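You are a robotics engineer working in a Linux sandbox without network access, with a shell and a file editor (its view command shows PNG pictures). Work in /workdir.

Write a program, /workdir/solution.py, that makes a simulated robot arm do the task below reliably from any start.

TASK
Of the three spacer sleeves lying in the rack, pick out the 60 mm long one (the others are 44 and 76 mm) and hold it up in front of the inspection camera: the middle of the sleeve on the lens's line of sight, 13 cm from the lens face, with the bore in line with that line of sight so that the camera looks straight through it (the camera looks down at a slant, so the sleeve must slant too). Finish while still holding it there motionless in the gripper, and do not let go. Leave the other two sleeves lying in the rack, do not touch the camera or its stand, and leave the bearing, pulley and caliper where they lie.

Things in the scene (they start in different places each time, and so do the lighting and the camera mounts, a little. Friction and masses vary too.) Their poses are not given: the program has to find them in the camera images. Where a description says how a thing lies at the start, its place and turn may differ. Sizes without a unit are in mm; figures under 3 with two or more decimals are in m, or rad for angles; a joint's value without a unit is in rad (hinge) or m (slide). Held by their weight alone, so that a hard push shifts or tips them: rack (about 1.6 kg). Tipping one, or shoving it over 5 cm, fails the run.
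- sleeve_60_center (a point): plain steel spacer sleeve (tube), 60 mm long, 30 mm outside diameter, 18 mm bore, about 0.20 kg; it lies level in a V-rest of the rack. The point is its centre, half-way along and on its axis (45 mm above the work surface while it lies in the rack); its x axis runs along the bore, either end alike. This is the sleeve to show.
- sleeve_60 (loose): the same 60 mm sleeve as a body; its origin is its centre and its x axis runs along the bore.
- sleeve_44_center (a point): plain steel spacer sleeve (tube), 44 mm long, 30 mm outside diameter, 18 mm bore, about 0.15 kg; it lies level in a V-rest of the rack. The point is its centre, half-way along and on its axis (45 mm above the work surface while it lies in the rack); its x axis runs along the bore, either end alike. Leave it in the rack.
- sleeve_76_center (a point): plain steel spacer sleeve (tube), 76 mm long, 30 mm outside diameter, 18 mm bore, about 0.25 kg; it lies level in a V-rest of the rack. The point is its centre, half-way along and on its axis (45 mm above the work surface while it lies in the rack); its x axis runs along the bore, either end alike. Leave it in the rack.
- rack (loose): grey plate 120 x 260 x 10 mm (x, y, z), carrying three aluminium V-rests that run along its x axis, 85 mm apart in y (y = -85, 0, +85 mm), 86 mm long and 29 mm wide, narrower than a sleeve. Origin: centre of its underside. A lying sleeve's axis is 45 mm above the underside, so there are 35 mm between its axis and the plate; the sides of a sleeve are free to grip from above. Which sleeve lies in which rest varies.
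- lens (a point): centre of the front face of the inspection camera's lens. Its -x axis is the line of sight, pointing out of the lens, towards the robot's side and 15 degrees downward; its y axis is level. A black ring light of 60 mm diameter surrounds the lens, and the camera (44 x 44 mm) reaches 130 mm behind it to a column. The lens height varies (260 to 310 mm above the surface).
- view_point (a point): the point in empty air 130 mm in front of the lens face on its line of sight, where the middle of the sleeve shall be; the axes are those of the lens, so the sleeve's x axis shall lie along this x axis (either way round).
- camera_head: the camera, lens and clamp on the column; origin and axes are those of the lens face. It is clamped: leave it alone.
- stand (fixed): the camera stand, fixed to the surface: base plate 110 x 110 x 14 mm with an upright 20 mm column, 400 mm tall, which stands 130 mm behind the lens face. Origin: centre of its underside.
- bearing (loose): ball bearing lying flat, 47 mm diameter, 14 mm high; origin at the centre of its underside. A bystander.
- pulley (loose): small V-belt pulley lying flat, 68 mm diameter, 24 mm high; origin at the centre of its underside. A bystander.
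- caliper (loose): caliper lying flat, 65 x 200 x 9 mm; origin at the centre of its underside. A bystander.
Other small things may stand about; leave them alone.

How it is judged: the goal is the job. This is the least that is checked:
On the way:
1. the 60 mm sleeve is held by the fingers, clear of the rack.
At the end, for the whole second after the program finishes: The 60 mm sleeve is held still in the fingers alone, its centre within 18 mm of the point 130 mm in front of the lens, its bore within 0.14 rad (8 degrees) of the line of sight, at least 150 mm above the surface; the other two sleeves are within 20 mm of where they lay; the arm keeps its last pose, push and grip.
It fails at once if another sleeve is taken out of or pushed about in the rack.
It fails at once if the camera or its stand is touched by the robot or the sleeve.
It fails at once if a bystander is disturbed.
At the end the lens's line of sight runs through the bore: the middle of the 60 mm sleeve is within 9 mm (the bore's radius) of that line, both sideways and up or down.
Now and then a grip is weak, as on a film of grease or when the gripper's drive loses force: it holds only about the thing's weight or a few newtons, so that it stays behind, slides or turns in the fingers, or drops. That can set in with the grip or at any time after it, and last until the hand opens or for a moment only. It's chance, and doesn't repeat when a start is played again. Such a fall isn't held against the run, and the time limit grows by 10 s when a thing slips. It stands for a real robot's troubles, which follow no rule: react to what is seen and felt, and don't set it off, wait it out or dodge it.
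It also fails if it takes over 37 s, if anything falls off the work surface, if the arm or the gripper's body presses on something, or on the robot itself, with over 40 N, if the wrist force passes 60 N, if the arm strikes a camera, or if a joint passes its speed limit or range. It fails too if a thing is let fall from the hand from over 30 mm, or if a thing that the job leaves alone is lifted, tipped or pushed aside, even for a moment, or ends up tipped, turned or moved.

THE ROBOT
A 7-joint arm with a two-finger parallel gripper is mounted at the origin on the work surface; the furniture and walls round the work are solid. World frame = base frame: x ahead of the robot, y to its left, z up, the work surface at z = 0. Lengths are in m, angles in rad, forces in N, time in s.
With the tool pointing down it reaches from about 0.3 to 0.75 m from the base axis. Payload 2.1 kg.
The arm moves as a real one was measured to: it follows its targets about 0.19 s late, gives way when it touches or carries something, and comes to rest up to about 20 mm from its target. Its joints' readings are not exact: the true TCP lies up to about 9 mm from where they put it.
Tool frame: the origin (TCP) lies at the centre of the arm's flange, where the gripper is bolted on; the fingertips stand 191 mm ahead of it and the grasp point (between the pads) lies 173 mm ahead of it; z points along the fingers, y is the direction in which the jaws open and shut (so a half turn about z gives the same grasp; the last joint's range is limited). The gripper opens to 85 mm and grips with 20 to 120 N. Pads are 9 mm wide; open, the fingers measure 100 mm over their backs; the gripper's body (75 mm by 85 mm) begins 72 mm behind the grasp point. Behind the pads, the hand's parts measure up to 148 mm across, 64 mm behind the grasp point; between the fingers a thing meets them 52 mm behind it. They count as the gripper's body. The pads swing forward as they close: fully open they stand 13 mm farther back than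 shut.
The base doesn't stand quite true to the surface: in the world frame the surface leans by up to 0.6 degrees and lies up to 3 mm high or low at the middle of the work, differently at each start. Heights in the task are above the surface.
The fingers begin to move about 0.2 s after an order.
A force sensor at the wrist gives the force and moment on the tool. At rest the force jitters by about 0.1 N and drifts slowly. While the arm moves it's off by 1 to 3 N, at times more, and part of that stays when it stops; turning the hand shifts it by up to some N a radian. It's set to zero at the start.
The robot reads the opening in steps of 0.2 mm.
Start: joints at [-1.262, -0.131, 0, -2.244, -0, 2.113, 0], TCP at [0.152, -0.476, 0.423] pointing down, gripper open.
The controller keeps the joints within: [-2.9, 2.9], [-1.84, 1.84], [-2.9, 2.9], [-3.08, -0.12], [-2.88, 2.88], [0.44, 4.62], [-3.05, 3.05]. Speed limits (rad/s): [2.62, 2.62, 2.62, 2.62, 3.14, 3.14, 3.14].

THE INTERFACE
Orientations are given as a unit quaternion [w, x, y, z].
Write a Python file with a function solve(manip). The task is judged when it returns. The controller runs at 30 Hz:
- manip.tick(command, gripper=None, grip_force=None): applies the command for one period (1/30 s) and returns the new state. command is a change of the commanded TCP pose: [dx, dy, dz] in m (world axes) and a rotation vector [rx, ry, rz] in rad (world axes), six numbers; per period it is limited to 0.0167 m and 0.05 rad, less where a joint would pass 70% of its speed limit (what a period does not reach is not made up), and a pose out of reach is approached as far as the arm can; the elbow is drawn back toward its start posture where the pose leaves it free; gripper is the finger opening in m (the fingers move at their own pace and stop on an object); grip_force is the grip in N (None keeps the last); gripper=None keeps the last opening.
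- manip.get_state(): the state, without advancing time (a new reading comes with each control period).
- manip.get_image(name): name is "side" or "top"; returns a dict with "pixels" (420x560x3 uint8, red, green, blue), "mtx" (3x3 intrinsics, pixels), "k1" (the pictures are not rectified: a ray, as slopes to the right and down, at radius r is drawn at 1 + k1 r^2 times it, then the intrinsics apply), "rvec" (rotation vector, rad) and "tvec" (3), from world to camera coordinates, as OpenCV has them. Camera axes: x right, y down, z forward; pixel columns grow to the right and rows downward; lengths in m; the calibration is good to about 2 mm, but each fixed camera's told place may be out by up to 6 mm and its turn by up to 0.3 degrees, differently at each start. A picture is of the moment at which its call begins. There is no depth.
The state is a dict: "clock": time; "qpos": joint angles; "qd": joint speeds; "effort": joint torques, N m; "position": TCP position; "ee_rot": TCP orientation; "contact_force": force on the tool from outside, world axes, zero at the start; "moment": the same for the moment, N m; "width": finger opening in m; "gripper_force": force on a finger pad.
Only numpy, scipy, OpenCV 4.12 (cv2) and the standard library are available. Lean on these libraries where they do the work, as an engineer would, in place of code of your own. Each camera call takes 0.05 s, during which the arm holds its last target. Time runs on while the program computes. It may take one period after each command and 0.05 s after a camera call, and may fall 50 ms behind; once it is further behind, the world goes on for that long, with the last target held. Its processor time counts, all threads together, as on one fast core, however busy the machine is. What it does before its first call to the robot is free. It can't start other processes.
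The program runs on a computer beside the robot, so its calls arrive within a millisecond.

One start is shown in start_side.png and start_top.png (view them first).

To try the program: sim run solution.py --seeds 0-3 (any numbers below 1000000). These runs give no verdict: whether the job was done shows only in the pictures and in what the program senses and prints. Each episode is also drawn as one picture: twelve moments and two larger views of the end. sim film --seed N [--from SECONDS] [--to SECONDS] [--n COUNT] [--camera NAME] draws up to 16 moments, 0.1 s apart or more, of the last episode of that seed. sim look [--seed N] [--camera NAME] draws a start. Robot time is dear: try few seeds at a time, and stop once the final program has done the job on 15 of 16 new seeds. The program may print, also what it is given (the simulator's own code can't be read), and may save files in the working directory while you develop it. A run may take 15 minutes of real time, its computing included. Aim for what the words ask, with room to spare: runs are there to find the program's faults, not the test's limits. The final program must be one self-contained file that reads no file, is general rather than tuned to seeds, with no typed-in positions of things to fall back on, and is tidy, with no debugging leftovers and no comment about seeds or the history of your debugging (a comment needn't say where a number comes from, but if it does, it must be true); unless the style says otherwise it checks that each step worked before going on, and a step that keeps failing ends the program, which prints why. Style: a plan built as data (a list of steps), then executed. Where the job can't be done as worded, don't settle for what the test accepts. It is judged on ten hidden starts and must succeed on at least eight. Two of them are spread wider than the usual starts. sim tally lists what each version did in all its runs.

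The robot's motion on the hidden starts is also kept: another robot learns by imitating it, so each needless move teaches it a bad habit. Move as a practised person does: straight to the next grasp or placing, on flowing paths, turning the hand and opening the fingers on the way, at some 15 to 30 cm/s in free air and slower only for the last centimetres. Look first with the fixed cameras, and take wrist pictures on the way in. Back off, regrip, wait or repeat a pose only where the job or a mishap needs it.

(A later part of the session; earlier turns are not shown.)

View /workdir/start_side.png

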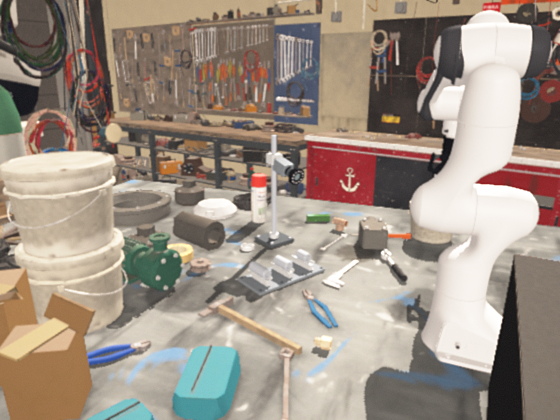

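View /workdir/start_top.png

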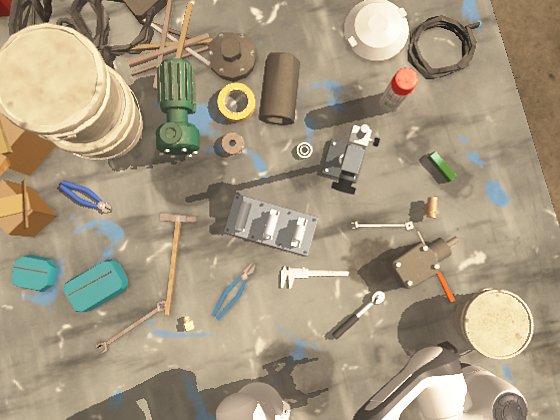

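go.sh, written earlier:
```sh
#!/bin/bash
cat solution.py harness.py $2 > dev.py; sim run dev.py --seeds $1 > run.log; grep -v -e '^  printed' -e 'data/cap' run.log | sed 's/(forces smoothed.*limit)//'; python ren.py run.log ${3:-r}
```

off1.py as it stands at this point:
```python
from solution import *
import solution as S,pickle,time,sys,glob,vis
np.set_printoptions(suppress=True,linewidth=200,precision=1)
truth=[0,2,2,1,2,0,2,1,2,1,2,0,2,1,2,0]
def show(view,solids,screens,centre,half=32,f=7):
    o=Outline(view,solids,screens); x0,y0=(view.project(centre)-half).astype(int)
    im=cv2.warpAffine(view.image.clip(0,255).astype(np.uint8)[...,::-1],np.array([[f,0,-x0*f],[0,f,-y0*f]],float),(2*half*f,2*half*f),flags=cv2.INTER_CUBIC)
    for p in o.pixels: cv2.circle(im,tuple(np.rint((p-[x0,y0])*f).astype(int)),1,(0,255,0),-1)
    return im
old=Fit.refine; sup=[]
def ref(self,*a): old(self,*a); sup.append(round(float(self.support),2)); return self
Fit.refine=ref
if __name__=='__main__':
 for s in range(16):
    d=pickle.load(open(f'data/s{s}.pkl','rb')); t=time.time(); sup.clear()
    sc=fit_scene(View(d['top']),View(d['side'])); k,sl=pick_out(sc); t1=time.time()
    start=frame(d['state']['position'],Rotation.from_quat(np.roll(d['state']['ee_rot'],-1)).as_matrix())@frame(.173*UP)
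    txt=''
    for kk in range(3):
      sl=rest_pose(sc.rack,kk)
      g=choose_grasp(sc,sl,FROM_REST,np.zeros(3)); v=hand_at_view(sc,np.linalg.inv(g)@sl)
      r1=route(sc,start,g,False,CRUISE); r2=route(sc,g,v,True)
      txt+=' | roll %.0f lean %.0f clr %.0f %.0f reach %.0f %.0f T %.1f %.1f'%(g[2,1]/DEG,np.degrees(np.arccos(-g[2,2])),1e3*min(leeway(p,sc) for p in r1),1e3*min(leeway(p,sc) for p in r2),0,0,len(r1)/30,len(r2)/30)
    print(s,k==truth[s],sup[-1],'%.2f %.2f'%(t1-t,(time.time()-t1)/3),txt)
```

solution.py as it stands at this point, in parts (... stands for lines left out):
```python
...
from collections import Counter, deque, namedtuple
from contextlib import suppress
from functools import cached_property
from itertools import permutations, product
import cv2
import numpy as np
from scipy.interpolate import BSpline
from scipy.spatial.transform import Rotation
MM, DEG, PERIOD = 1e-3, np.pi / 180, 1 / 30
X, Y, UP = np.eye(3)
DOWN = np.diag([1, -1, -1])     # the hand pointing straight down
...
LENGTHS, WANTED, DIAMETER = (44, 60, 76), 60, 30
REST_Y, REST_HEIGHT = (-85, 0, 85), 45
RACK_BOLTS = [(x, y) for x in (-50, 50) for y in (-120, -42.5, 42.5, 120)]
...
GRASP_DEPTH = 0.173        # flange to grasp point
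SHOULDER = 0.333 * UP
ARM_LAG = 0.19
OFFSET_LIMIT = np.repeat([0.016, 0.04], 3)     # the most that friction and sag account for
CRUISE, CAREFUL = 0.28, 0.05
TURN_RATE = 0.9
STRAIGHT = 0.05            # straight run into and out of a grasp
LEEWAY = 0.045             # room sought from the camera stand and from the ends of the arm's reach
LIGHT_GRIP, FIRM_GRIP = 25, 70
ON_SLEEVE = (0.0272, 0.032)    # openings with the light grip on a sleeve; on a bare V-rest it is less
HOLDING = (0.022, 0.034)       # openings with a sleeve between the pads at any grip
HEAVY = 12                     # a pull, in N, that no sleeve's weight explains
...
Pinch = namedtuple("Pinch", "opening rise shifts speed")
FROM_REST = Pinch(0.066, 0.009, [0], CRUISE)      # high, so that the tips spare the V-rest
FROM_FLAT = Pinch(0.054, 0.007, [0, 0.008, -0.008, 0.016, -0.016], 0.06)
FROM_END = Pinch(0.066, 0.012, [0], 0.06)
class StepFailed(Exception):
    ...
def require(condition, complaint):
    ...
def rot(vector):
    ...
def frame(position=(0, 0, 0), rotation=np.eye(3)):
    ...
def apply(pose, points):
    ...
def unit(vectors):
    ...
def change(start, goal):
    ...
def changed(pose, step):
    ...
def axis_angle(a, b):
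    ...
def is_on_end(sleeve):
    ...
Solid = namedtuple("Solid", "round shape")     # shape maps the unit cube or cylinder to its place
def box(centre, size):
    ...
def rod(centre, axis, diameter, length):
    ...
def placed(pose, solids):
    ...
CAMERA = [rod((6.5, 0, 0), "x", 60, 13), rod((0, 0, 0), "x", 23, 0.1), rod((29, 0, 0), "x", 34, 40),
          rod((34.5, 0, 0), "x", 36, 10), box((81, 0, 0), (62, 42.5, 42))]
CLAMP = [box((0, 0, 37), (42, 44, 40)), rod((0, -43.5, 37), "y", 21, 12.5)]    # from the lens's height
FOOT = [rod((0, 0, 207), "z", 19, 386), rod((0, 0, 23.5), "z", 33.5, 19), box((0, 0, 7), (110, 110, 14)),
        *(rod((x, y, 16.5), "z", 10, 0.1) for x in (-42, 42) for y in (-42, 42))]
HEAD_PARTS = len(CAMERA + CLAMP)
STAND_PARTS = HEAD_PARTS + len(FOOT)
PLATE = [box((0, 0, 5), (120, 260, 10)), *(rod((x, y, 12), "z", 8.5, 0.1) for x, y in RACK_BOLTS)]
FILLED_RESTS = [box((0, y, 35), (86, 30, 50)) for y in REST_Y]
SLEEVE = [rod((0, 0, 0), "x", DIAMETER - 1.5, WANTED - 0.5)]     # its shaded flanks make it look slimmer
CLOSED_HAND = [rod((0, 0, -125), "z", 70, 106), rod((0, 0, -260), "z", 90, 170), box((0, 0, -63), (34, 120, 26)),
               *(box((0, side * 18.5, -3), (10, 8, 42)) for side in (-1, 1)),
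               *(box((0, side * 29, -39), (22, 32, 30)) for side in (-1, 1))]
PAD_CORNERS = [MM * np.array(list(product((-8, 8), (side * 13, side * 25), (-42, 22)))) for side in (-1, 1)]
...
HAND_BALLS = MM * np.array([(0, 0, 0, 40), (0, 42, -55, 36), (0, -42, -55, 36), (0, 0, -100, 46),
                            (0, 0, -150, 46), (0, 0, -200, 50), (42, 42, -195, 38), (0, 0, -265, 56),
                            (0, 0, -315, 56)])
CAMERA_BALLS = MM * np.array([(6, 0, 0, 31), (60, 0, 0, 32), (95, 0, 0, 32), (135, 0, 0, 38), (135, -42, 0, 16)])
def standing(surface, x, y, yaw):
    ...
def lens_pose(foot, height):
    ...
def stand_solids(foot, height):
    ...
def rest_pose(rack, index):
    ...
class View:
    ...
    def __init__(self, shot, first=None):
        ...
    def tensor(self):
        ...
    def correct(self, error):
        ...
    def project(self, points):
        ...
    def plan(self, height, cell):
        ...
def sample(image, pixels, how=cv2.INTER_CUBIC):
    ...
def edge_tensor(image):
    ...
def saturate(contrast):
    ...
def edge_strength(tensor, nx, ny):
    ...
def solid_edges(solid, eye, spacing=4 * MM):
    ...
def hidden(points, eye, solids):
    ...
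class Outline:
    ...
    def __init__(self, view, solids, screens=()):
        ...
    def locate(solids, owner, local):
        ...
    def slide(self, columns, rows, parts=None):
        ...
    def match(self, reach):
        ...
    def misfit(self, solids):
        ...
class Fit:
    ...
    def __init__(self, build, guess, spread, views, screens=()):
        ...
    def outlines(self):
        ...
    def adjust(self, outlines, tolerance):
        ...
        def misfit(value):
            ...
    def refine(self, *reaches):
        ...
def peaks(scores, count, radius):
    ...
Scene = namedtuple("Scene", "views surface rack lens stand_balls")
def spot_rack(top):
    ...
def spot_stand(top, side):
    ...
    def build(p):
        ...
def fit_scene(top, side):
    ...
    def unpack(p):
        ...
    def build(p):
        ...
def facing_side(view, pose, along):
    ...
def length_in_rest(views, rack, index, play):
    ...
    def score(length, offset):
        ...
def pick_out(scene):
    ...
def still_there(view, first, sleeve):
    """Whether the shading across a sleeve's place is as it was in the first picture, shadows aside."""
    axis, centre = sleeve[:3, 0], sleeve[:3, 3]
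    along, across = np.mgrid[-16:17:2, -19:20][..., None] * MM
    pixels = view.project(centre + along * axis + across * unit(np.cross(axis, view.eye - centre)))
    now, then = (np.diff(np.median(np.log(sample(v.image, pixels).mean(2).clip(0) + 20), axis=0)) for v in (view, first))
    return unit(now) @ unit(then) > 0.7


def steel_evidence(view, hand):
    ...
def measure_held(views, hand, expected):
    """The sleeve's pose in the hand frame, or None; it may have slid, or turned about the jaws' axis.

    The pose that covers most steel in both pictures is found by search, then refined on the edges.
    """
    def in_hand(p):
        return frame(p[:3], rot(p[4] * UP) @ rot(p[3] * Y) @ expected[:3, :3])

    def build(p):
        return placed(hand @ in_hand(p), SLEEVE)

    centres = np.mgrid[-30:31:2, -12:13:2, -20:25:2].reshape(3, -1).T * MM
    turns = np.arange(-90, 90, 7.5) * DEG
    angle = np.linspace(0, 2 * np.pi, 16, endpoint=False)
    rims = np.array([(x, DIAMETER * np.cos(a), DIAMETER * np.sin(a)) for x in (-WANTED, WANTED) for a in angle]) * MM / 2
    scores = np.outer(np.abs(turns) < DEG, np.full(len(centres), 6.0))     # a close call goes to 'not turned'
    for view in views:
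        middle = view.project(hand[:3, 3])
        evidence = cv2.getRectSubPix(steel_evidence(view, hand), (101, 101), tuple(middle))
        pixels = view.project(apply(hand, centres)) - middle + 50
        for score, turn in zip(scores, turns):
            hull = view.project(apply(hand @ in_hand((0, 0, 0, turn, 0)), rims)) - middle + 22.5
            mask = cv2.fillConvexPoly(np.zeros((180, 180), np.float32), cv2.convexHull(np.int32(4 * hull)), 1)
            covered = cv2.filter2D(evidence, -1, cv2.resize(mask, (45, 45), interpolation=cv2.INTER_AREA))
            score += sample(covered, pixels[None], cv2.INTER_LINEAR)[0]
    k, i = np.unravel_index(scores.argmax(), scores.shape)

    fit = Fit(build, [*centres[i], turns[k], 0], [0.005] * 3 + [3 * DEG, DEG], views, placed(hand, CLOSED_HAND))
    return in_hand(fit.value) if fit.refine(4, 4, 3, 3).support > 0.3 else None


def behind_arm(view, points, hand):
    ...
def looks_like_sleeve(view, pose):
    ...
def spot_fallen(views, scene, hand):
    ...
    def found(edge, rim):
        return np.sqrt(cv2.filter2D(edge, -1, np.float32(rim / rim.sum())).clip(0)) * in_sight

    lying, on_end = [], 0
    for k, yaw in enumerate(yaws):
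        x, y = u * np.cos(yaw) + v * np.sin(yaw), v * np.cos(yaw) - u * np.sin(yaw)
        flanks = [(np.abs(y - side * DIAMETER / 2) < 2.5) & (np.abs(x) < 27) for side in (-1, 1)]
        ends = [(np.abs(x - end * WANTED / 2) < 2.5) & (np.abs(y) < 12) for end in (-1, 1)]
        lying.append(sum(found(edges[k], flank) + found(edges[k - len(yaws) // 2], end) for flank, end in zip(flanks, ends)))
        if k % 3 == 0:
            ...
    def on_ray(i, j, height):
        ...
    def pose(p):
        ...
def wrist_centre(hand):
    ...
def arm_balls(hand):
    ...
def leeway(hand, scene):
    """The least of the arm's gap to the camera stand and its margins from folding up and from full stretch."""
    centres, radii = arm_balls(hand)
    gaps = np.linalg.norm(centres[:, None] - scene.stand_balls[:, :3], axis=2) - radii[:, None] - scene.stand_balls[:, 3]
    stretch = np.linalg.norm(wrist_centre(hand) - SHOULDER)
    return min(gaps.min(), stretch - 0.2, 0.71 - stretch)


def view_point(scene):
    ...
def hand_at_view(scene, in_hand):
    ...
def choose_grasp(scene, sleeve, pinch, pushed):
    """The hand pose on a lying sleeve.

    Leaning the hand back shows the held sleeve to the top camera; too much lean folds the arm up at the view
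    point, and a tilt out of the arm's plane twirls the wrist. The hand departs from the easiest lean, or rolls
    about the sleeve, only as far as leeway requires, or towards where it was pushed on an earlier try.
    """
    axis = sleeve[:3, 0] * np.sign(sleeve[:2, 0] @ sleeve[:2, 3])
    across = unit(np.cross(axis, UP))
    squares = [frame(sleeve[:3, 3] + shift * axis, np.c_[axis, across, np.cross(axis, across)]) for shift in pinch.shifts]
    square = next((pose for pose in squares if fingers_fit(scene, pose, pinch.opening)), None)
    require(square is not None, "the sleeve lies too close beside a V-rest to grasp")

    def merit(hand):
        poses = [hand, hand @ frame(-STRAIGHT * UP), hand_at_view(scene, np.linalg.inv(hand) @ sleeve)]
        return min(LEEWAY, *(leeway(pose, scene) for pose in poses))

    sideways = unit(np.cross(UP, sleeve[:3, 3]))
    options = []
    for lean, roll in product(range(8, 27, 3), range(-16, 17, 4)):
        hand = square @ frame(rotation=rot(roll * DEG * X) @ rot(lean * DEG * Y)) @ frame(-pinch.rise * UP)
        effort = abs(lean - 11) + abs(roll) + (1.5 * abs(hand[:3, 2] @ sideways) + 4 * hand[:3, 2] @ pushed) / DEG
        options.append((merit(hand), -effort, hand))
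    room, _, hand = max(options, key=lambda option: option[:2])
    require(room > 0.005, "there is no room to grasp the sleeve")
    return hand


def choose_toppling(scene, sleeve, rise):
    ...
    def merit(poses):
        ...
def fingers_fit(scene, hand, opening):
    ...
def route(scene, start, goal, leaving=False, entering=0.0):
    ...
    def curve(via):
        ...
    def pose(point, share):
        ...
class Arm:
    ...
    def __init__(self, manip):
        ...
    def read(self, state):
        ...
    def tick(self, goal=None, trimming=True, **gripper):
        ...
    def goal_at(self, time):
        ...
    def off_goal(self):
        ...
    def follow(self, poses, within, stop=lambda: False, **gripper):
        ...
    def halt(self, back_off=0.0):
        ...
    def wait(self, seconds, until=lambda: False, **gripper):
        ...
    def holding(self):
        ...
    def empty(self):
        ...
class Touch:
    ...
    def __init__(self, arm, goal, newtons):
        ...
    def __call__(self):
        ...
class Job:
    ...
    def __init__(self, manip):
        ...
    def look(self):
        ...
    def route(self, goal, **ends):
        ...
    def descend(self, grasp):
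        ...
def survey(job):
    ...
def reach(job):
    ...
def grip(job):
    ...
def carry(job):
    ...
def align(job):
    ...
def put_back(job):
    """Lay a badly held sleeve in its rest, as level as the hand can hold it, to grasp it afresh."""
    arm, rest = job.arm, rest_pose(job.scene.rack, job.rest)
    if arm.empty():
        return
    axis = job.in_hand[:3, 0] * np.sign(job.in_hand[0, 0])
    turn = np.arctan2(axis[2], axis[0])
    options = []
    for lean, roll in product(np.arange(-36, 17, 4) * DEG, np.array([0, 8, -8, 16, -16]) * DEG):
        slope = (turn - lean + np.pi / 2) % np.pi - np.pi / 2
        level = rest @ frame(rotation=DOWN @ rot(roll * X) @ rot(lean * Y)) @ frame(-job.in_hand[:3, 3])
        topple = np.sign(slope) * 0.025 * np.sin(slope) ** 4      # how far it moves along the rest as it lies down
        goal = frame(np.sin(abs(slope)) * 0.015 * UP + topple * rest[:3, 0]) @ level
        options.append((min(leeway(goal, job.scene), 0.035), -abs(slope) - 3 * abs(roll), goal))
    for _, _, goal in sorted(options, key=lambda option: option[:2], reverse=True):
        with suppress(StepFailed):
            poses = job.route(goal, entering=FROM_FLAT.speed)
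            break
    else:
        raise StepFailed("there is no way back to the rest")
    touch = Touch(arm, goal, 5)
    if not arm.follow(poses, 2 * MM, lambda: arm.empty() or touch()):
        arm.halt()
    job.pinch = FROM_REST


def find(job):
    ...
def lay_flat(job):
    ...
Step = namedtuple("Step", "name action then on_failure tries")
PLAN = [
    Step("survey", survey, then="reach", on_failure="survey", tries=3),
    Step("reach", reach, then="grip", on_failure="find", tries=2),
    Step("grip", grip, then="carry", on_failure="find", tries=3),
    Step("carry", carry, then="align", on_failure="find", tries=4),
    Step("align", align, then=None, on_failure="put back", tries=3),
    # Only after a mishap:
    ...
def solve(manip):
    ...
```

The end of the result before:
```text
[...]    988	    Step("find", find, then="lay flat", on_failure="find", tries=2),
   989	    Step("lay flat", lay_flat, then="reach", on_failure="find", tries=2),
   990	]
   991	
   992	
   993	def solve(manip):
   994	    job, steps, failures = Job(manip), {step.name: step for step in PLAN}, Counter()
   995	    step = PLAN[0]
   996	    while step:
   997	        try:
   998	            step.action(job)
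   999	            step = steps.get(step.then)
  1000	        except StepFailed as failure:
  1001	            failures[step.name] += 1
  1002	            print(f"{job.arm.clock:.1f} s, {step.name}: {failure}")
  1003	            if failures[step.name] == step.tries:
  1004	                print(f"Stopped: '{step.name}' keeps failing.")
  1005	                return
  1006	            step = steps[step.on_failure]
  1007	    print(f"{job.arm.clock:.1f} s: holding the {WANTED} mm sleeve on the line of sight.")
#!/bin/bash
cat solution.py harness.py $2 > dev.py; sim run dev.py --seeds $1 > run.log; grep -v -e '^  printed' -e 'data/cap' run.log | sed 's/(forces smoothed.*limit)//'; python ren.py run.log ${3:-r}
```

```bash
cd /workdir && sed -n 680,734p solution.py; awk 'length>120{print FILENAME":"NR": "length}' solution.py; cat harness.py; cat i2.py; sim tally | tail -30
```

```text
def route(scene, start, goal, leaving=False, entering=0.0):
    """Hand poses, one a period, on a smooth curve bowed towards or away from the base as leeway requires.

    When leaving or entering a grasp, that end is a slow straight run along the fingers without turning;
    entering is the top speed for it.
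    """
    turn = change(start, goal)[3:]
    straight = min(STRAIGHT, np.linalg.norm(goal[:3, 3] - start[:3, 3]) / 3)
    head = [start[:3, 3] - start[:3, 2] * straight * back for back in ((0, 0.5, 1.4) if leaving else (0,))]
    tail = [goal[:3, 3] - goal[:3, 2] * straight * back for back in ((1.8, 0.5, 0) if entering else (0,))]

    def curve(via):
        corners = np.array([*head, via, *tail])
        knots = np.r_[0, 0, np.linspace(0, 1, len(corners) - 1), 1, 1]
        points = BSpline(knots, corners, 2)(np.linspace(0, 1, 200))
        run = np.r_[0, np.cumsum(np.linalg.norm(np.diff(points, axis=0), axis=1) + 1e-7)]
        turned = np.interp(run, (straight * leaving / 2, run[-1] - straight * bool(entering)), (0, 1))
        return points, run, turned * turned * (3 - 2 * turned)

    def pose(point, share):
        return frame(point, rot(turn * share) @ start[:3, :3])

    middle = (head[-1] + tail[0]) / 2
    inward = -unit(middle * [1, 1, 0])
    wanted = min(LEEWAY, leeway(start, scene) - 5 * MM, leeway(goal, scene) - 5 * MM)
    options = []
    for pull in sorted(np.arange(-6, 7) * 0.025, key=abs):
        points, run, turned = curve(middle + pull * inward)
        room = min(leeway(pose(p, share), scene) for p, share in zip(points[::8], turned[::8]))
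        options.append((room, points, run, turned))
        if room >= wanted:
            break
    room, points, run, turned = max(options, key=lambda option: option[0])
    require(room >= min(wanted, 0.02), "there is no way past the camera stand")

    turning = np.linalg.norm(turn) * np.gradient(turned, run)
    left = run[-1] - run
    speed = np.min([np.full_like(run, CRUISE), TURN_RATE / (turning + 1e-6),
                    np.sqrt(0.02 ** 2 + (0.4 if leaving else 1.0) * run),
                    np.sqrt(0.015 ** 2 + 0.6 * left)], axis=0)
    if entering:
        speed = np.min([speed, CAREFUL + 2.5 * left, entering + 2.5 * np.maximum(left - STRAIGHT, 0)], axis=0)
    times = np.r_[0, np.cumsum(2 * np.diff(run) / (speed[1:] + speed[:-1]))]
    ticks = np.linspace(0, times[-1], int(times[-1] / PERIOD) + 2)[1:]
    path = np.array([np.interp(ticks, times, column) for column in (*points.T, turned)]).T
    return [pose(row[:3], row[3]) for row in path]


# ---------------------------------------------------------------- the arm

class Arm:
    """Follows hand poses, trimming its commands to make up for the arm's friction and sag."""

    def __init__(self, manip):
        self.manip = manip
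solution.py:486: 121
solution.py:514: 121
solution.py:566: 125
solution.py:613: 121
solution.py:639: 122


import pickle as _p, time as _t
_solve, _LOG = solve, dict(ticks=[], shots=[], held=[], steps=[], fallen=[])
class _M:
    def __init__(s, m): s.m = m
    def get_state(s): return s.m.get_state()
    def get_image(s, n):
        st = s.m.get_state(); im = s.m.get_image(n); _LOG['shots'].append((n, im, st)); return im
    def tick(s, c, **k):
        if _INJECT: k = _INJECT(k)
        st = s.m.tick(c, **k); _LOG['ticks'].append((st, _J[0].arm.goal, _J[0].arm.trim, k)); return st
_J = []; _INJECT = None
def _wrap(step):
    def act(job):
        _J[:] = [job]; _LOG['steps'].append((step.name, job.arm.clock, len(_LOG['ticks']))); step.action(job)
    return step._replace(action=act)
PLAN = [_wrap(s) for s in PLAN]
_mh = measure_held
def measure_held(views, hand, expected):
    r = _mh(views, hand, expected); _LOG['held'].append((len(_LOG['shots']), hand, expected, r))
    if r is not None:
        e = np.linalg.inv(view_point(_J[0].scene)) @ hand @ r
        print('  %.1f held' % _J[0].arm.clock, (r[:3, 3] * 1e3).round(1), 'turn %.1f' % (axis_angle(r, expected) / DEG), 'err', (e[:3, 3] * 1e3).round(1), '%.1f deg' % (axis_angle(e, np.eye(4)) / DEG))
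    return r
def solve(manip):
    try: _solve(_M(manip))
    finally:
        print(' '.join('%s@%.1f' % s[:2] for s in _LOG['steps']))
        f = 'data/cap_%d.pkl' % _t.time_ns(); print(f); _p.dump(_LOG, open(f, 'wb'))
_solve0 = _solve
def _solve(m):
    _solve0(m)
    if not _J or _J[0].scene is None: return
    job = _J[0]; arm = job.arm; P = []
    for _ in range(30):
        arm.read(m.m.tick(np.zeros(6))); P.append(arm.hand[:3, 3])
    P = np.array(P); vs = job.look(); sc = job.scene
    print('  after: drift %.1f mm, top speed %.1f mm/s' % (np.linalg.norm(P[-1] - P[0]) * 1e3, np.linalg.norm(P[3:] - P[:-3], axis=1).max() * 1e4))
    if arm.holding(): measure_held(vs, arm.hand, job.in_hand)
    for v in vs: v.novel = v.image
    f = [Fit(lambda p: placed(sc.rack @ frame((p[0], p[1], 0), rot(p[2] * UP)), PLATE), [0, 0, 0], [.01, .01, .05], v[:1], placed(sc.rack, FILLED_RESTS)).refine(4, 3, 2, 1.5).value for v in (sc.views, vs)]
    print('  rack moved', ((f[1] - f[0]) * [1e3, 1e3, 1 / DEG]).round(1))

_S = dict(n=0)
def _INJECT(k):
    st = _LOG['steps']
    if st[-1][0] == 'carry' and sum(s[0] == 'carry' for s in st) == 1:
        if 'at' not in _S: _S['at'] = _TICKS[int(abs(_J[0].scene.rack[0, 3]) * 1e3) % len(_TICKS)]; print('drop at tick', _S['at'])
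        _S['n'] += 1
        if _S['n'] == _S['at']: k = dict(k, gripper=_W)
        if _S['n'] == _S['at'] + _N: k = dict(k, gripper=0.0)
    return k
_TICKS,_W,_N=[30,40],.02985,18
versions 1-3: 47 runs
version 4, dev.py: 4 runs, on seeds 0-3; peak wrist force 7 N, highest fall 4 mm, largest shift of a thing to be left alone 15 mm
version 5, dev.py: 4 runs, on seeds 0-3; peak wrist force 6 N, highest fall 0 mm, largest shift of a thing to be left alone 0 mm
version 6, dev.py: 10 runs, on seeds 4-13; peak wrist force 11 N, highest fall 1 mm, largest shift of a thing to be left alone 2 mm
version 7, dev.py: 6 runs, on seeds 20-25; peak wrist force 24 N, highest fall 182 mm, largest shift of a thing to be left alone 458 mm
version 8, dev.py: 6 runs, on seeds 20,23,26-29; peak wrist force 54 N, highest fall 194 mm, largest shift of a thing to be left alone 19 mm
version 9, dev.py: 12 runs, on seeds 30-41; peak wrist force 8 N, highest fall 0 mm, largest shift of a thing to be left alone 4 mm
version 10, dev.py: 4 runs, on seeds 20,23,27-28; peak wrist force 26 N, highest fall 194 mm, largest shift of a thing to be left alone 34 mm
version 11, dev.py: 3 runs, on seeds 3,32,37; peak wrist force 15 N, highest fall 8 mm, largest shift of a thing to be left alone 4 mm
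version 12, dev.py: 3 runs, on seeds 3,8,32; peak wrist force 7 N, highest fall 7 mm, largest shift of a thing to be left alone 4 mm
version 13, dev.py: 2 runs, on seeds 42-43; peak wrist force 7 N, highest fall 0 mm, largest shift of a thing to be left alone 0 mm
version 14, dev.py: 1 runs, on seeds 32; peak wrist force 6 N, highest fall 3 mm, largest shift of a thing to be left alone 0 mm
version 15, dev.py: 6 runs, on seeds 12,37,110-111,114-115; peak wrist force 7 N, highest fall 0 mm, largest shift of a thing to be left alone 1 mm
The program as it stands hasn't run.
```

```bash
cd /workdir && python - <<'E'
s=open('solution.py').read()
def sub(a,b):
    global s
    assert s.count(a)==1,a
    s=s.replace(a,b)
sub("""    now, then = (np.diff(np.median(np.log(sample(v.image, pixels).mean(2).clip(0) + 20), axis=0)) for v in (view, first))
""","""    now, then = (np.diff(np.median(np.log(sample(v.image, pixels).mean(2).clip(0) + 20), axis=0))
                 for v in (view, first))
""")
sub("""    rims = np.array([(x, DIAMETER * np.cos(a), DIAMETER * np.sin(a)) for x in (-WANTED, WANTED) for a in angle]) * MM / 2
""","""    rims = MM / 2 * np.array([(x, DIAMETER * np.cos(a), DIAMETER * np.sin(a))
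                              for x in (-WANTED, WANTED) for a in angle])
""")
sub("""        lying.append(sum(found(edges[k], flank) + found(edges[k - len(yaws) // 2], end) for flank, end in zip(flanks, ends)))
""","""        crosswise = edges[k - len(yaws) // 2]
        lying.append(sum(found(edges[k], flank) + found(crosswise, end) for flank, end in zip(flanks, ends)))
""")
sub("""    gaps = np.linalg.norm(centres[:, None] - scene.stand_balls[:, :3], axis=2) - radii[:, None] - scene.stand_balls[:, 3]
""","""    stand = scene.stand_balls
    gaps = np.linalg.norm(centres[:, None] - stand[:, :3], axis=2) - radii[:, None] - stand[:, 3]
""")
sub("""    squares = [frame(sleeve[:3, 3] + shift * axis, np.c_[axis, across, np.cross(axis, across)]) for shift in pinch.shifts]
""","""    axes = np.c_[axis, across, np.cross(axis, across)]
    squares = [frame(sleeve[:3, 3] + shift * axis, axes) for shift in pinch.shifts]
""")
sub("touch = Touch(arm, goal, 5)","touch = Touch(arm, goal, 7)")
open('solution.py','w').write(s)
E
export OMP_NUM_THREADS=1; python -c "import solution"; sim run solution.py --seeds 200-207
```

```text
seed 200: ran (9.17 s, 0.68 s of it while the program computed)
  peaks (forces smoothed over 0.04 s; joint_speed as a share of its limit): {'wrist_N': 3.72, 'joint_speed': 0.35}
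  printed:
    7.9 s: holding the 60 mm sleeve on the line of sight.
seed 201: ran (10.36 s, 0.76 s of it while the program computed)
  peaks (forces smoothed over 0.04 s; joint_speed as a share of its limit): {'wrist_N': 2.95, 'joint_speed': 0.26}
  printed:
    9.1 s: holding the 60 mm sleeve on the line of sight.
seed 202: ran (7.87 s, 0.57 s of it while the program computed)
  peaks (forces smoothed over 0.04 s; joint_speed as a share of its limit): {'wrist_N': 4.84, 'joint_speed': 0.28}
  printed:
    6.6 s: holding the 60 mm sleeve on the line of sight.
seed 203: ran (10.22 s, 0.72 s of it while the program computed)
  peaks (forces smoothed over 0.04 s; joint_speed as a share of its limit): {'wrist_N': 7.64, 'joint_speed': 0.4}
  printed:
    8.9 s: holding the 60 mm sleeve on the line of sight.
seed 204: ran (10.53 s, 0.8 s of it while the program computed)
  peaks (forces smoothed over 0.04 s; joint_speed as a share of its limit): {'wrist_N': 5.01, 'joint_speed': 0.31}
  printed:
    9.2 s: holding the 60 mm sleeve on the line of sight.
seed 205: ran (10.96 s, 0.59 s of it while the program computed)
  peaks (forces smoothed over 0.04 s; joint_speed as a share of its limit): {'wrist_N': 7.12, 'joint_speed': 0.26}
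  printed:
    9.7 s: holding the 60 mm sleeve on the line of sight.
seed 206: ran (8.82 s, 0.72 s of it while the program computed)
  peaks (forces smoothed over 0.04 s; joint_speed as a share of its limit): {'wrist_N': 2.62, 'joint_speed': 0.24}
  printed:
    7.5 s: holding the 60 mm sleeve on the line of sight.
seed 207: ran (10.09 s, 0.62 s of it while the program computed)
  peaks (forces smoothed over 0.04 s; joint_speed as a share of its limit): {'wrist_N': 5.05, 'joint_speed': 0.24}
  printed:
    8.8 s: holding the 60 mm sleeve on the line of sight.
seed 200 drawn, picture: /workdir/pics/film_116_200.png
seed 201 drawn, picture: /workdir/pics/film_116_201.png
seed 202 drawn, picture: /workdir/pics/film_116_202.png
seed 203 drawn, picture: /workdir/pics/film_116_203.png
seed 204 drawn, picture: /workdir/pics/film_116_204.png
seed 205 drawn, picture: /workdir/pics/film_116_205.png
seed 206 drawn, picture: /workdir/pics/film_116_206.png
seed 207 drawn, picture: /workdir/pics/film_116_207.png
8 run
```

```bash
cd /workdir && export OMP_NUM_THREADS=1; sim run solution.py --seeds 208-215
```

View /workdir/pics/film_116_203.png

```text
seed 208: ran (8.78 s, 0.58 s of it while the program computed)
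  peaks (forces smoothed over 0.04 s; joint_speed as a share of its limit): {'wrist_N': 3.86, 'joint_speed': 0.25}
  printed:
    7.5 s: holding the 60 mm sleeve on the line of sight.
seed 209: ran (10.79 s, 0.79 s of it while the program computed)
  peaks (forces smoothed over 0.04 s; joint_speed as a share of its limit): {'wrist_N': 4.34, 'joint_speed': 0.3}
  printed:
    9.5 s: holding the 60 mm sleeve on the line of sight.
seed 210: ran (9.94 s, 0.57 s of it while the program computed)
  peaks (forces smoothed over 0.04 s; joint_speed as a share of its limit): {'wrist_N': 5.85, 'joint_speed': 0.28}
  printed:
    8.6 s: holding the 60 mm sleeve on the line of sight.
seed 211: ran (26.86 s, 0.86 s of it while the program computed)
  peaks (forces smoothed over 0.04 s; joint_speed as a share of its limit): {'wrist_N': 11.09, 'joint_speed': 0.28}
  printed:
    7.6 s, align: the held sleeve is not clearly seen
    16.6 s, align: the held sleeve is not clearly seen
    25.6 s, align: the held sleeve is not clearly seen
    Stopped: 'align' keeps failing.
seed 212: ran (8.81 s, 0.54 s of it while the program computed)
  peaks (forces smoothed over 0.04 s; joint_speed as a share of its limit): {'wrist_N': 3.6, 'joint_speed': 0.26}
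  printed:
    7.5 s: holding the 60 mm sleeve on the line of sight.
seed 213: ran (9.98 s, 0.62 s of it while the program computed)
  peaks (forces smoothed over 0.04 s; joint_speed as a share of its limit): {'wrist_N': 6.53, 'joint_speed': 0.32}
  printed:
    8.7 s: holding the 60 mm sleeve on the line of sight.
seed 214: ran (9.82 s, 0.62 s of it while the program computed)
  peaks (forces smoothed over 0.04 s; joint_speed as a share of its limit): {'wrist_N': 4.3, 'joint_speed': 0.3}
  printed:
    8.5 s: holding the 60 mm sleeve on the line of sight.
seed 215: ran (10.11 s, 0.57 s of it while the program computed)
  peaks (forces smoothed over 0.04 s; joint_speed as a share of its limit): {'wrist_N': 7.22, 'joint_speed': 0.23}
  printed:
    8.8 s: holding the 60 mm sleeve on the line of sight.
seed 208 drawn, picture: /workdir/pics/film_124_208.png
seed 209 drawn, picture: /workdir/pics/film_124_209.png
seed 210 drawn, picture: /workdir/pics/film_124_210.png
seed 211 drawn, picture: /workdir/pics/film_124_211.png
seed 212 drawn, picture: /workdir/pics/film_124_212.png
seed 213 drawn, picture: /workdir/pics/film_124_213.png
seed 214 drawn, picture: /workdir/pics/film_124_214.png
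seed 215 drawn, picture: /workdir/pics/film_124_215.png
8 run
```

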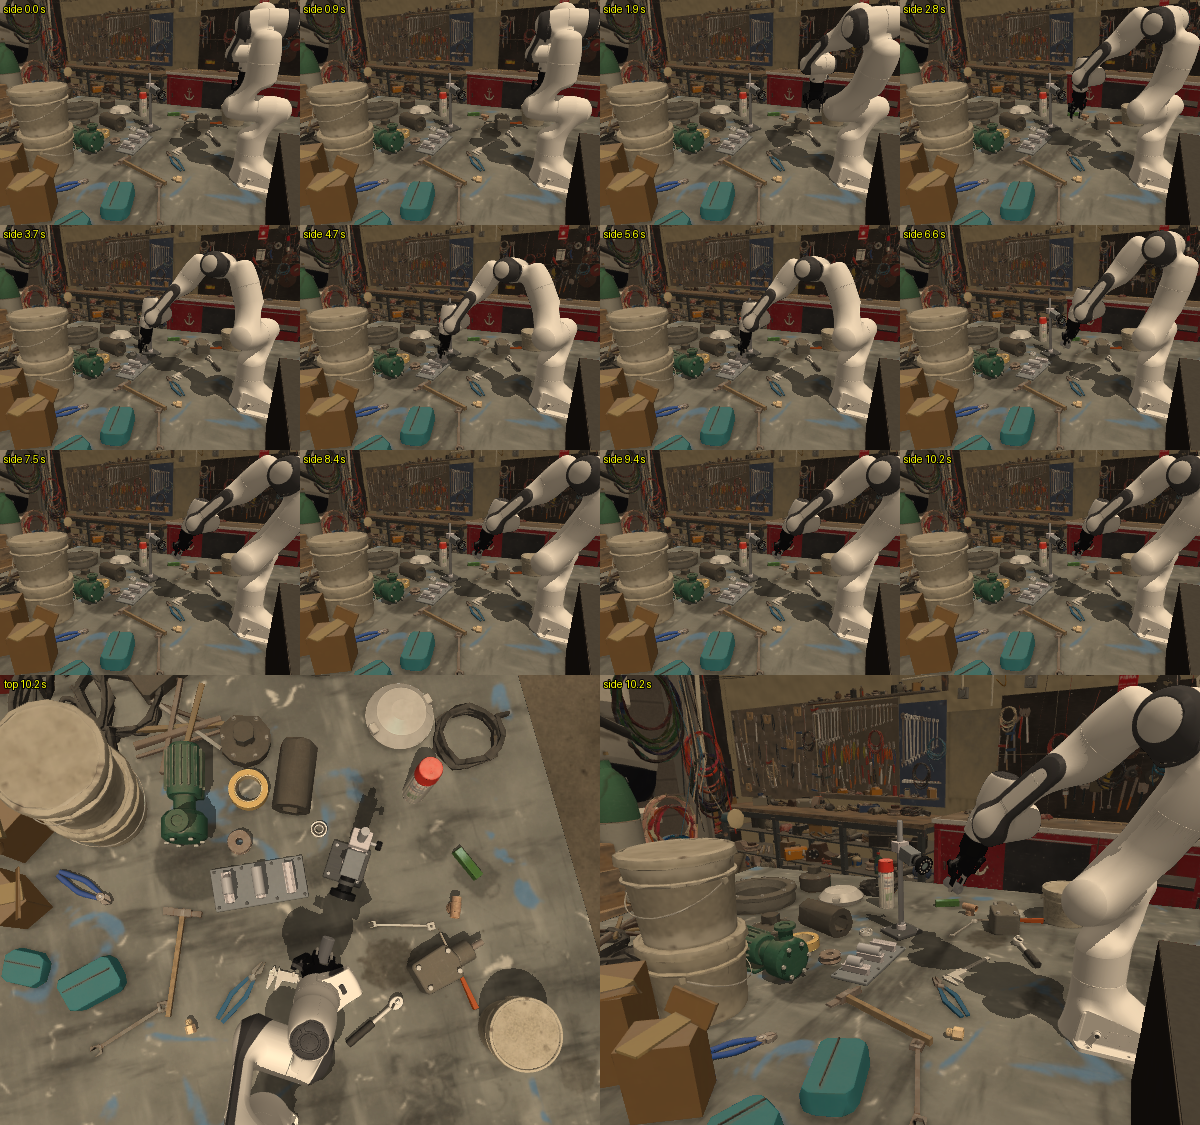

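View /workdir/pics/film_124_211.png

```bash
cd /workdir && ls *.py; cat off6.py; echo ----; cat off10.py; ls data | tr '\n' ' '
```

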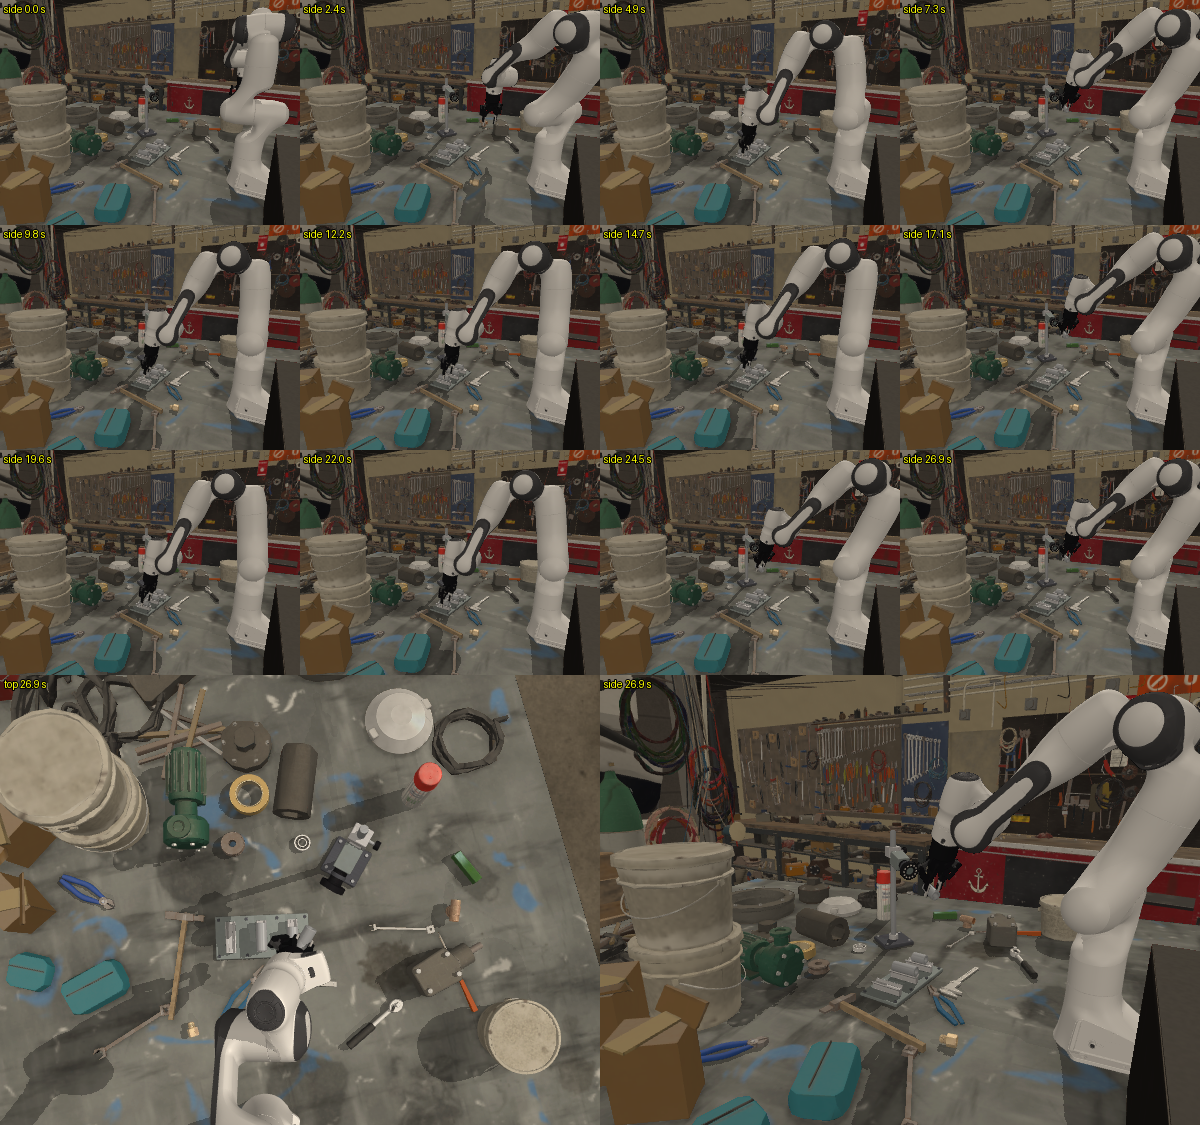

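```text
a1.py
a2.py
armsim.py
cap.py
dev.py
ed.py
exp1.py
harness.py
i1.py
i2.py
i3.py
idn.py
idn2.py
inj_drop.py
mk.py
mont.py
off1.py
off10.py
off2.py
off3.py
off4.py
off5.py
off6.py
off7.py
off8.py
off9.py
q.py
ren.py
solution.py
t1.py
t2.py
t3.py
t4.py
t5.py
tr.py
tune.py
vis.py
zoom.py
from off3 import *
ims=[]
for k,i in [('r110',-1),('r111',-1),('r114',-1),('r115',-1)]:
    h=H[k];l=h['looks'][i];vs=views(h,l);hand=l[2];P=hand@measure_held(vs,hand,h['looks'][0][3]); col=[]
    for v in vs:
        col.append(show(v,placed(P,SLEEVE),placed(hand,CLOSED_HAND),hand[:3,3],half=26,f=6))
        e=steel_evidence(v,hand); v.image=np.dstack([e*127+128]*3); col.append(show(v,placed(P,SLEEVE),[],hand[:3,3],half=26,f=6))
    ims.append(np.vstack(col))
cv2.imwrite('pics/z2.png',np.hstack(ims))
----
from off1 import *
from multiprocessing import Pool
def work(s):
    d=pickle.load(open(f'data/s{s}.pkl','rb')); sup.clear()
    sc=fit_scene(View(d['top']),View(d['side'])); k,sl=pick_out(sc)
    rests=[length_in_rest(sc.views,sc.rack,i,8) for i in range(3)]
    scores=sorted(max(sum(r[l][0] for r,l in zip(rests,o)) for o in permutations(LENGTHS) if o[i]==60) for i in range(3))
    start=frame(d['state']['position'],Rotation.from_quat(np.roll(d['state']['ee_rot'],-1)).as_matrix())@frame(.173*UP); t=[]
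    for kk in range(3):
        p=rest_pose(sc.rack,kk)
        try:
            g=choose_grasp(sc,p,FROM_REST,np.zeros(3)); r=route(sc,start,g,False,CRUISE)+route(sc,g,hand_at_view(sc,np.linalg.inv(g)@p),True); t.append('%.0f(%.0f)'%(1e3*min(leeway(x,sc) for x in r),g[2,1]/DEG))
        except StepFailed as e: t.append(str(e))
    a=show(sc.views[0],placed(sl,SLEEVE),[],sc.rack[:3,3],half=52,f=3); b=show(sc.views[1],placed(sc.lens,CAMERA),[],sc.lens[:3,3],half=26,f=6)
    return (s,sup[-1],'margin %.2f'%(scores[2]-scores[1]),k,t,view_point(sc)[:3,3]*1e3),np.vstack([a,b[70:240]])
R=Pool(4).map(work,range(100,124))
for r in R: print(*r[0])
cv2.imwrite('pics/z1.png',np.vstack([np.hstack([r[1] for r in R[i:i+6]]) for i in range(0,24,6)]))
D.pkl O.pkl b42.pkl b43.pkl d20.pkl d21.pkl d22.pkl d23.pkl d24.pkl d25.pkl d26.pkl d27.pkl d28.pkl d29.pkl e3.pkl e4.pkl e5.pkl held.pkl r0.pkl r1.pkl r10.pkl r11.pkl r110.pkl r111.pkl r114.pkl r115.pkl r12.pkl r13.pkl r2.pkl r3.pkl r30.pkl r31.pkl r32.pkl r33.pkl r34.pkl r35.pkl r36.pkl r37.pkl r38.pkl r39.pkl r4.pkl r40.pkl r41.pkl r5.pkl r6.pkl r7.pkl r8.pkl r9.pkl routes.pkl runs.pkl s0.pkl s1.pkl s10.pkl s100.pkl s101.pkl s102.pkl s103.pkl s104.pkl s105.pkl s106.pkl s107.pkl s108.pkl s109.pkl s11.pkl s110.pkl s111.pkl s112.pkl s113.pkl s114.pkl s115.pkl s116.pkl s117.pkl s118.pkl s119.pkl s12.pkl s120.pkl s121.pkl s122.pkl s123.pkl s13.pkl s14.pkl s15.pkl s2.pkl s3.pkl s4.pkl s5.pkl s6.pkl s7.pkl s8.pkl s9.pkl stand0.pkl w3.pkl w32.pkl w37.pkl w8.pkl
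```

```bash
cd /workdir && export OMP_NUM_THREADS=1; cat off3.py; echo ---; cat off1.py | head -40; cat > i4.py <<'E'

PLAN = [s._replace(tries=1) if s.name == 'align' else s for s in PLAN]
E
./go.sh 211 i4.py
```

```text
from off1 import *
H=pickle.load(open('data/held.pkl','rb'))
def views(h,l):
    fs=[View(s) for s in h['first']]
    for f,e in zip(fs,h['err']): f.correct(e)
    return [View(s,f) for s,f in zip(l[:2],fs)]
if __name__=='__main__':
  ims=[]
  for k,i in [('r5',0),('r5',2),('r6',0),('r6',1),('r9',1),('r11',0)]:
    h=H[k];l=h['looks'][i];vs=views(h,l);hand=l[2];P=hand@l[4]
    ims.append(np.vstack([show(v,placed(P if j else frame((9,9,0)),SLEEVE),placed(hand,CLOSED_HAND),hand[:3,3],half=20,f=8) for v in vs for j in (0,1)]))
  cv2.imwrite('pics/z1.png',np.hstack(ims))
---
from solution import *
import solution as S,pickle,time,sys,glob,vis
np.set_printoptions(suppress=True,linewidth=200,precision=1)
truth=[0,2,2,1,2,0,2,1,2,1,2,0,2,1,2,0]
def show(view,solids,screens,centre,half=32,f=7):
    o=Outline(view,solids,screens); x0,y0=(view.project(centre)-half).astype(int)
    im=cv2.warpAffine(view.image.clip(0,255).astype(np.uint8)[...,::-1],np.array([[f,0,-x0*f],[0,f,-y0*f]],float),(2*half*f,2*half*f),flags=cv2.INTER_CUBIC)
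    for p in o.pixels: cv2.circle(im,tuple(np.rint((p-[x0,y0])*f).astype(int)),1,(0,255,0),-1)
    return im
old=Fit.refine; sup=[]
def ref(self,*a): old(self,*a); sup.append(round(float(self.support),2)); return self
Fit.refine=ref
if __name__=='__main__':
 for s in range(16):
    d=pickle.load(open(f'data/s{s}.pkl','rb')); t=time.time(); sup.clear()
    sc=fit_scene(View(d['top']),View(d['side'])); k,sl=pick_out(sc); t1=time.time()
    start=frame(d['state']['position'],Rotation.from_quat(np.roll(d['state']['ee_rot'],-1)).as_matrix())@frame(.173*UP)
    txt=''
    for kk in range(3):
      sl=rest_pose(sc.rack,kk)
      g=choose_grasp(sc,sl,FROM_REST,np.zeros(3)); v=hand_at_view(sc,np.linalg.inv(g)@sl)
      r1=route(sc,start,g,False,CRUISE); r2=route(sc,g,v,True)
      txt+=' | roll %.0f lean %.0f clr %.0f %.0f reach %.0f %.0f T %.1f %.1f'%(g[2,1]/DEG,np.degrees(np.arccos(-g[2,2])),1e3*min(leeway(p,sc) for p in r1),1e3*min(leeway(p,sc) for p in r2),0,0,len(r1)/30,len(r2)/30)
    print(s,k==truth[s],sup[-1],'%.2f %.2f'%(t1-t,(time.time()-t1)/3),txt)
seed 211: ran (10.06 s, 0.53 s of it while the program computed)
  peaks : {'wrist_N': 4.41, 'joint_speed': 0.28}
    7.5 s, align: the held sleeve is not clearly seen
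    Stopped: 'align' keeps failing.
      after: drift 0.7 mm, top speed 1.7 mm/s
      8.5 held [1.9 2.6 5.8] turn 0.8 err [ 0.5 -1.7  1.8] 0.9 deg
      rack moved [-0.6 -0.2 -0.4]
    survey@0.0 reach@0.0 grip@4.1 carry@4.7 align@7.3
seed 211 drawn, picture: /workdir/pics/film_125_211.png
1 run
```

```bash
cd /workdir && export OMP_NUM_THREADS=1; cat mk.py; cat off4.py; cat off5.py
```

```text
from solution import *
import pickle,sys,os
H=pickle.load(open('data/held.pkl','rb')) if os.path.exists('data/held.pkl') else {}
for f in sys.argv[1:]:
    L=pickle.load(open(f'data/{f}.pkl','rb')); sh=L['shots']; sc=fit_scene(View(sh[0][1]),View(sh[1][1]))
    H[f]=dict(first=[sh[0][1],sh[1][1]],err=[v.error for v in sc.views],lens=sc.lens,looks=[(sh[n-2][1],sh[n-1][1],hand,ex,r) for n,hand,ex,r in L['held']])
pickle.dump(H,open('data/held.pkl','wb'))
from off3 import *
data=[(k,views(h,l),l[2],h['looks'][0][3],l[4]) for k,h in H.items() for j,l in enumerate(h['looks']) if not(k=='r5' and j>4)]
def variant(dia,sd,bore,reaches,st,sy,jit):
    R={};rng=np.random.default_rng(0);T=[];Dd=[];su=[]
    for k,vs,hand,ex,r in data:
      for rep in range(2):
        ih=lambda p:frame(p[:3],rot(p[4]*UP)@rot(p[3]*Y)@ex[:3,:3])
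        b=lambda p:placed(hand@ih(p),[rod((0,0,0),'x',p[5],p[6])]+([rod((0,0,0),'x',18,p[6]+.1)] if bore else []))
        f=Fit(b,[*(r[:3,3]+rng.normal(0,jit,3)),0,0,dia,59.5],[.005,.005,.005,st*DEG,sy*DEG,sd,sd],vs,placed(hand,CLOSED_HAND)).refine(*reaches)
        R.setdefault(k,[]).append(f.value[:3]*1e3);T.append(f.value[3]/DEG);Dd.append(f.value[5:]);su.append(f.support)
    dev=np.vstack([np.array(v)-np.mean(v,0) for v in R.values()])
    print(dia,sd,bore,reaches,st,sy,'std',dev.std(0).round(2)*10,'max',np.abs(dev).max(0),'turn',np.round([np.mean(T),np.std(T),np.abs(T).max()],1),np.mean(Dd,0),'mean',np.mean([np.mean(v,0) for v in R.values()],0),'sup %.2f %.2f'%(min(su),np.mean(su)))
for a in [(30,.01,1,(2.5,2,1.5,1.5),5,1.5),(30,.01,1,(3,3,3),5,1.5),(28.5,.01,1,(3,2.5,2.5),5,1.5),(28.5,.01,0,(3,2.5,2.5),5,1.5),(28,1.5,0,(3,2.5,2.5),5,1.5),(28,1.5,1,(3,2.5,2.5),5,1.5),(28,.01,0,(3,3,3),1,.7),(28,.01,1,(3,3,3),1,.7),(27.5,.01,0,(3,2.5,2),1,.7),(28,.01,0,(4,4,3,3),1,.7)]: variant(*a,.0015)
from off3 import *
H.pop("d24")
for k,h in H.items():
    t=time.time(); sup.clear(); r=[measure_held(views(h,l),l[2],h['looks'][0][3]) for l in h['looks'][:5]]
    print(k,*['%s %.1f'%(x[:3,3]*1e3,axis_angle(x,h['looks'][0][3])/DEG) for x in r],min(sup),'%.2f'%((time.time()-t)/len(r)))
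```

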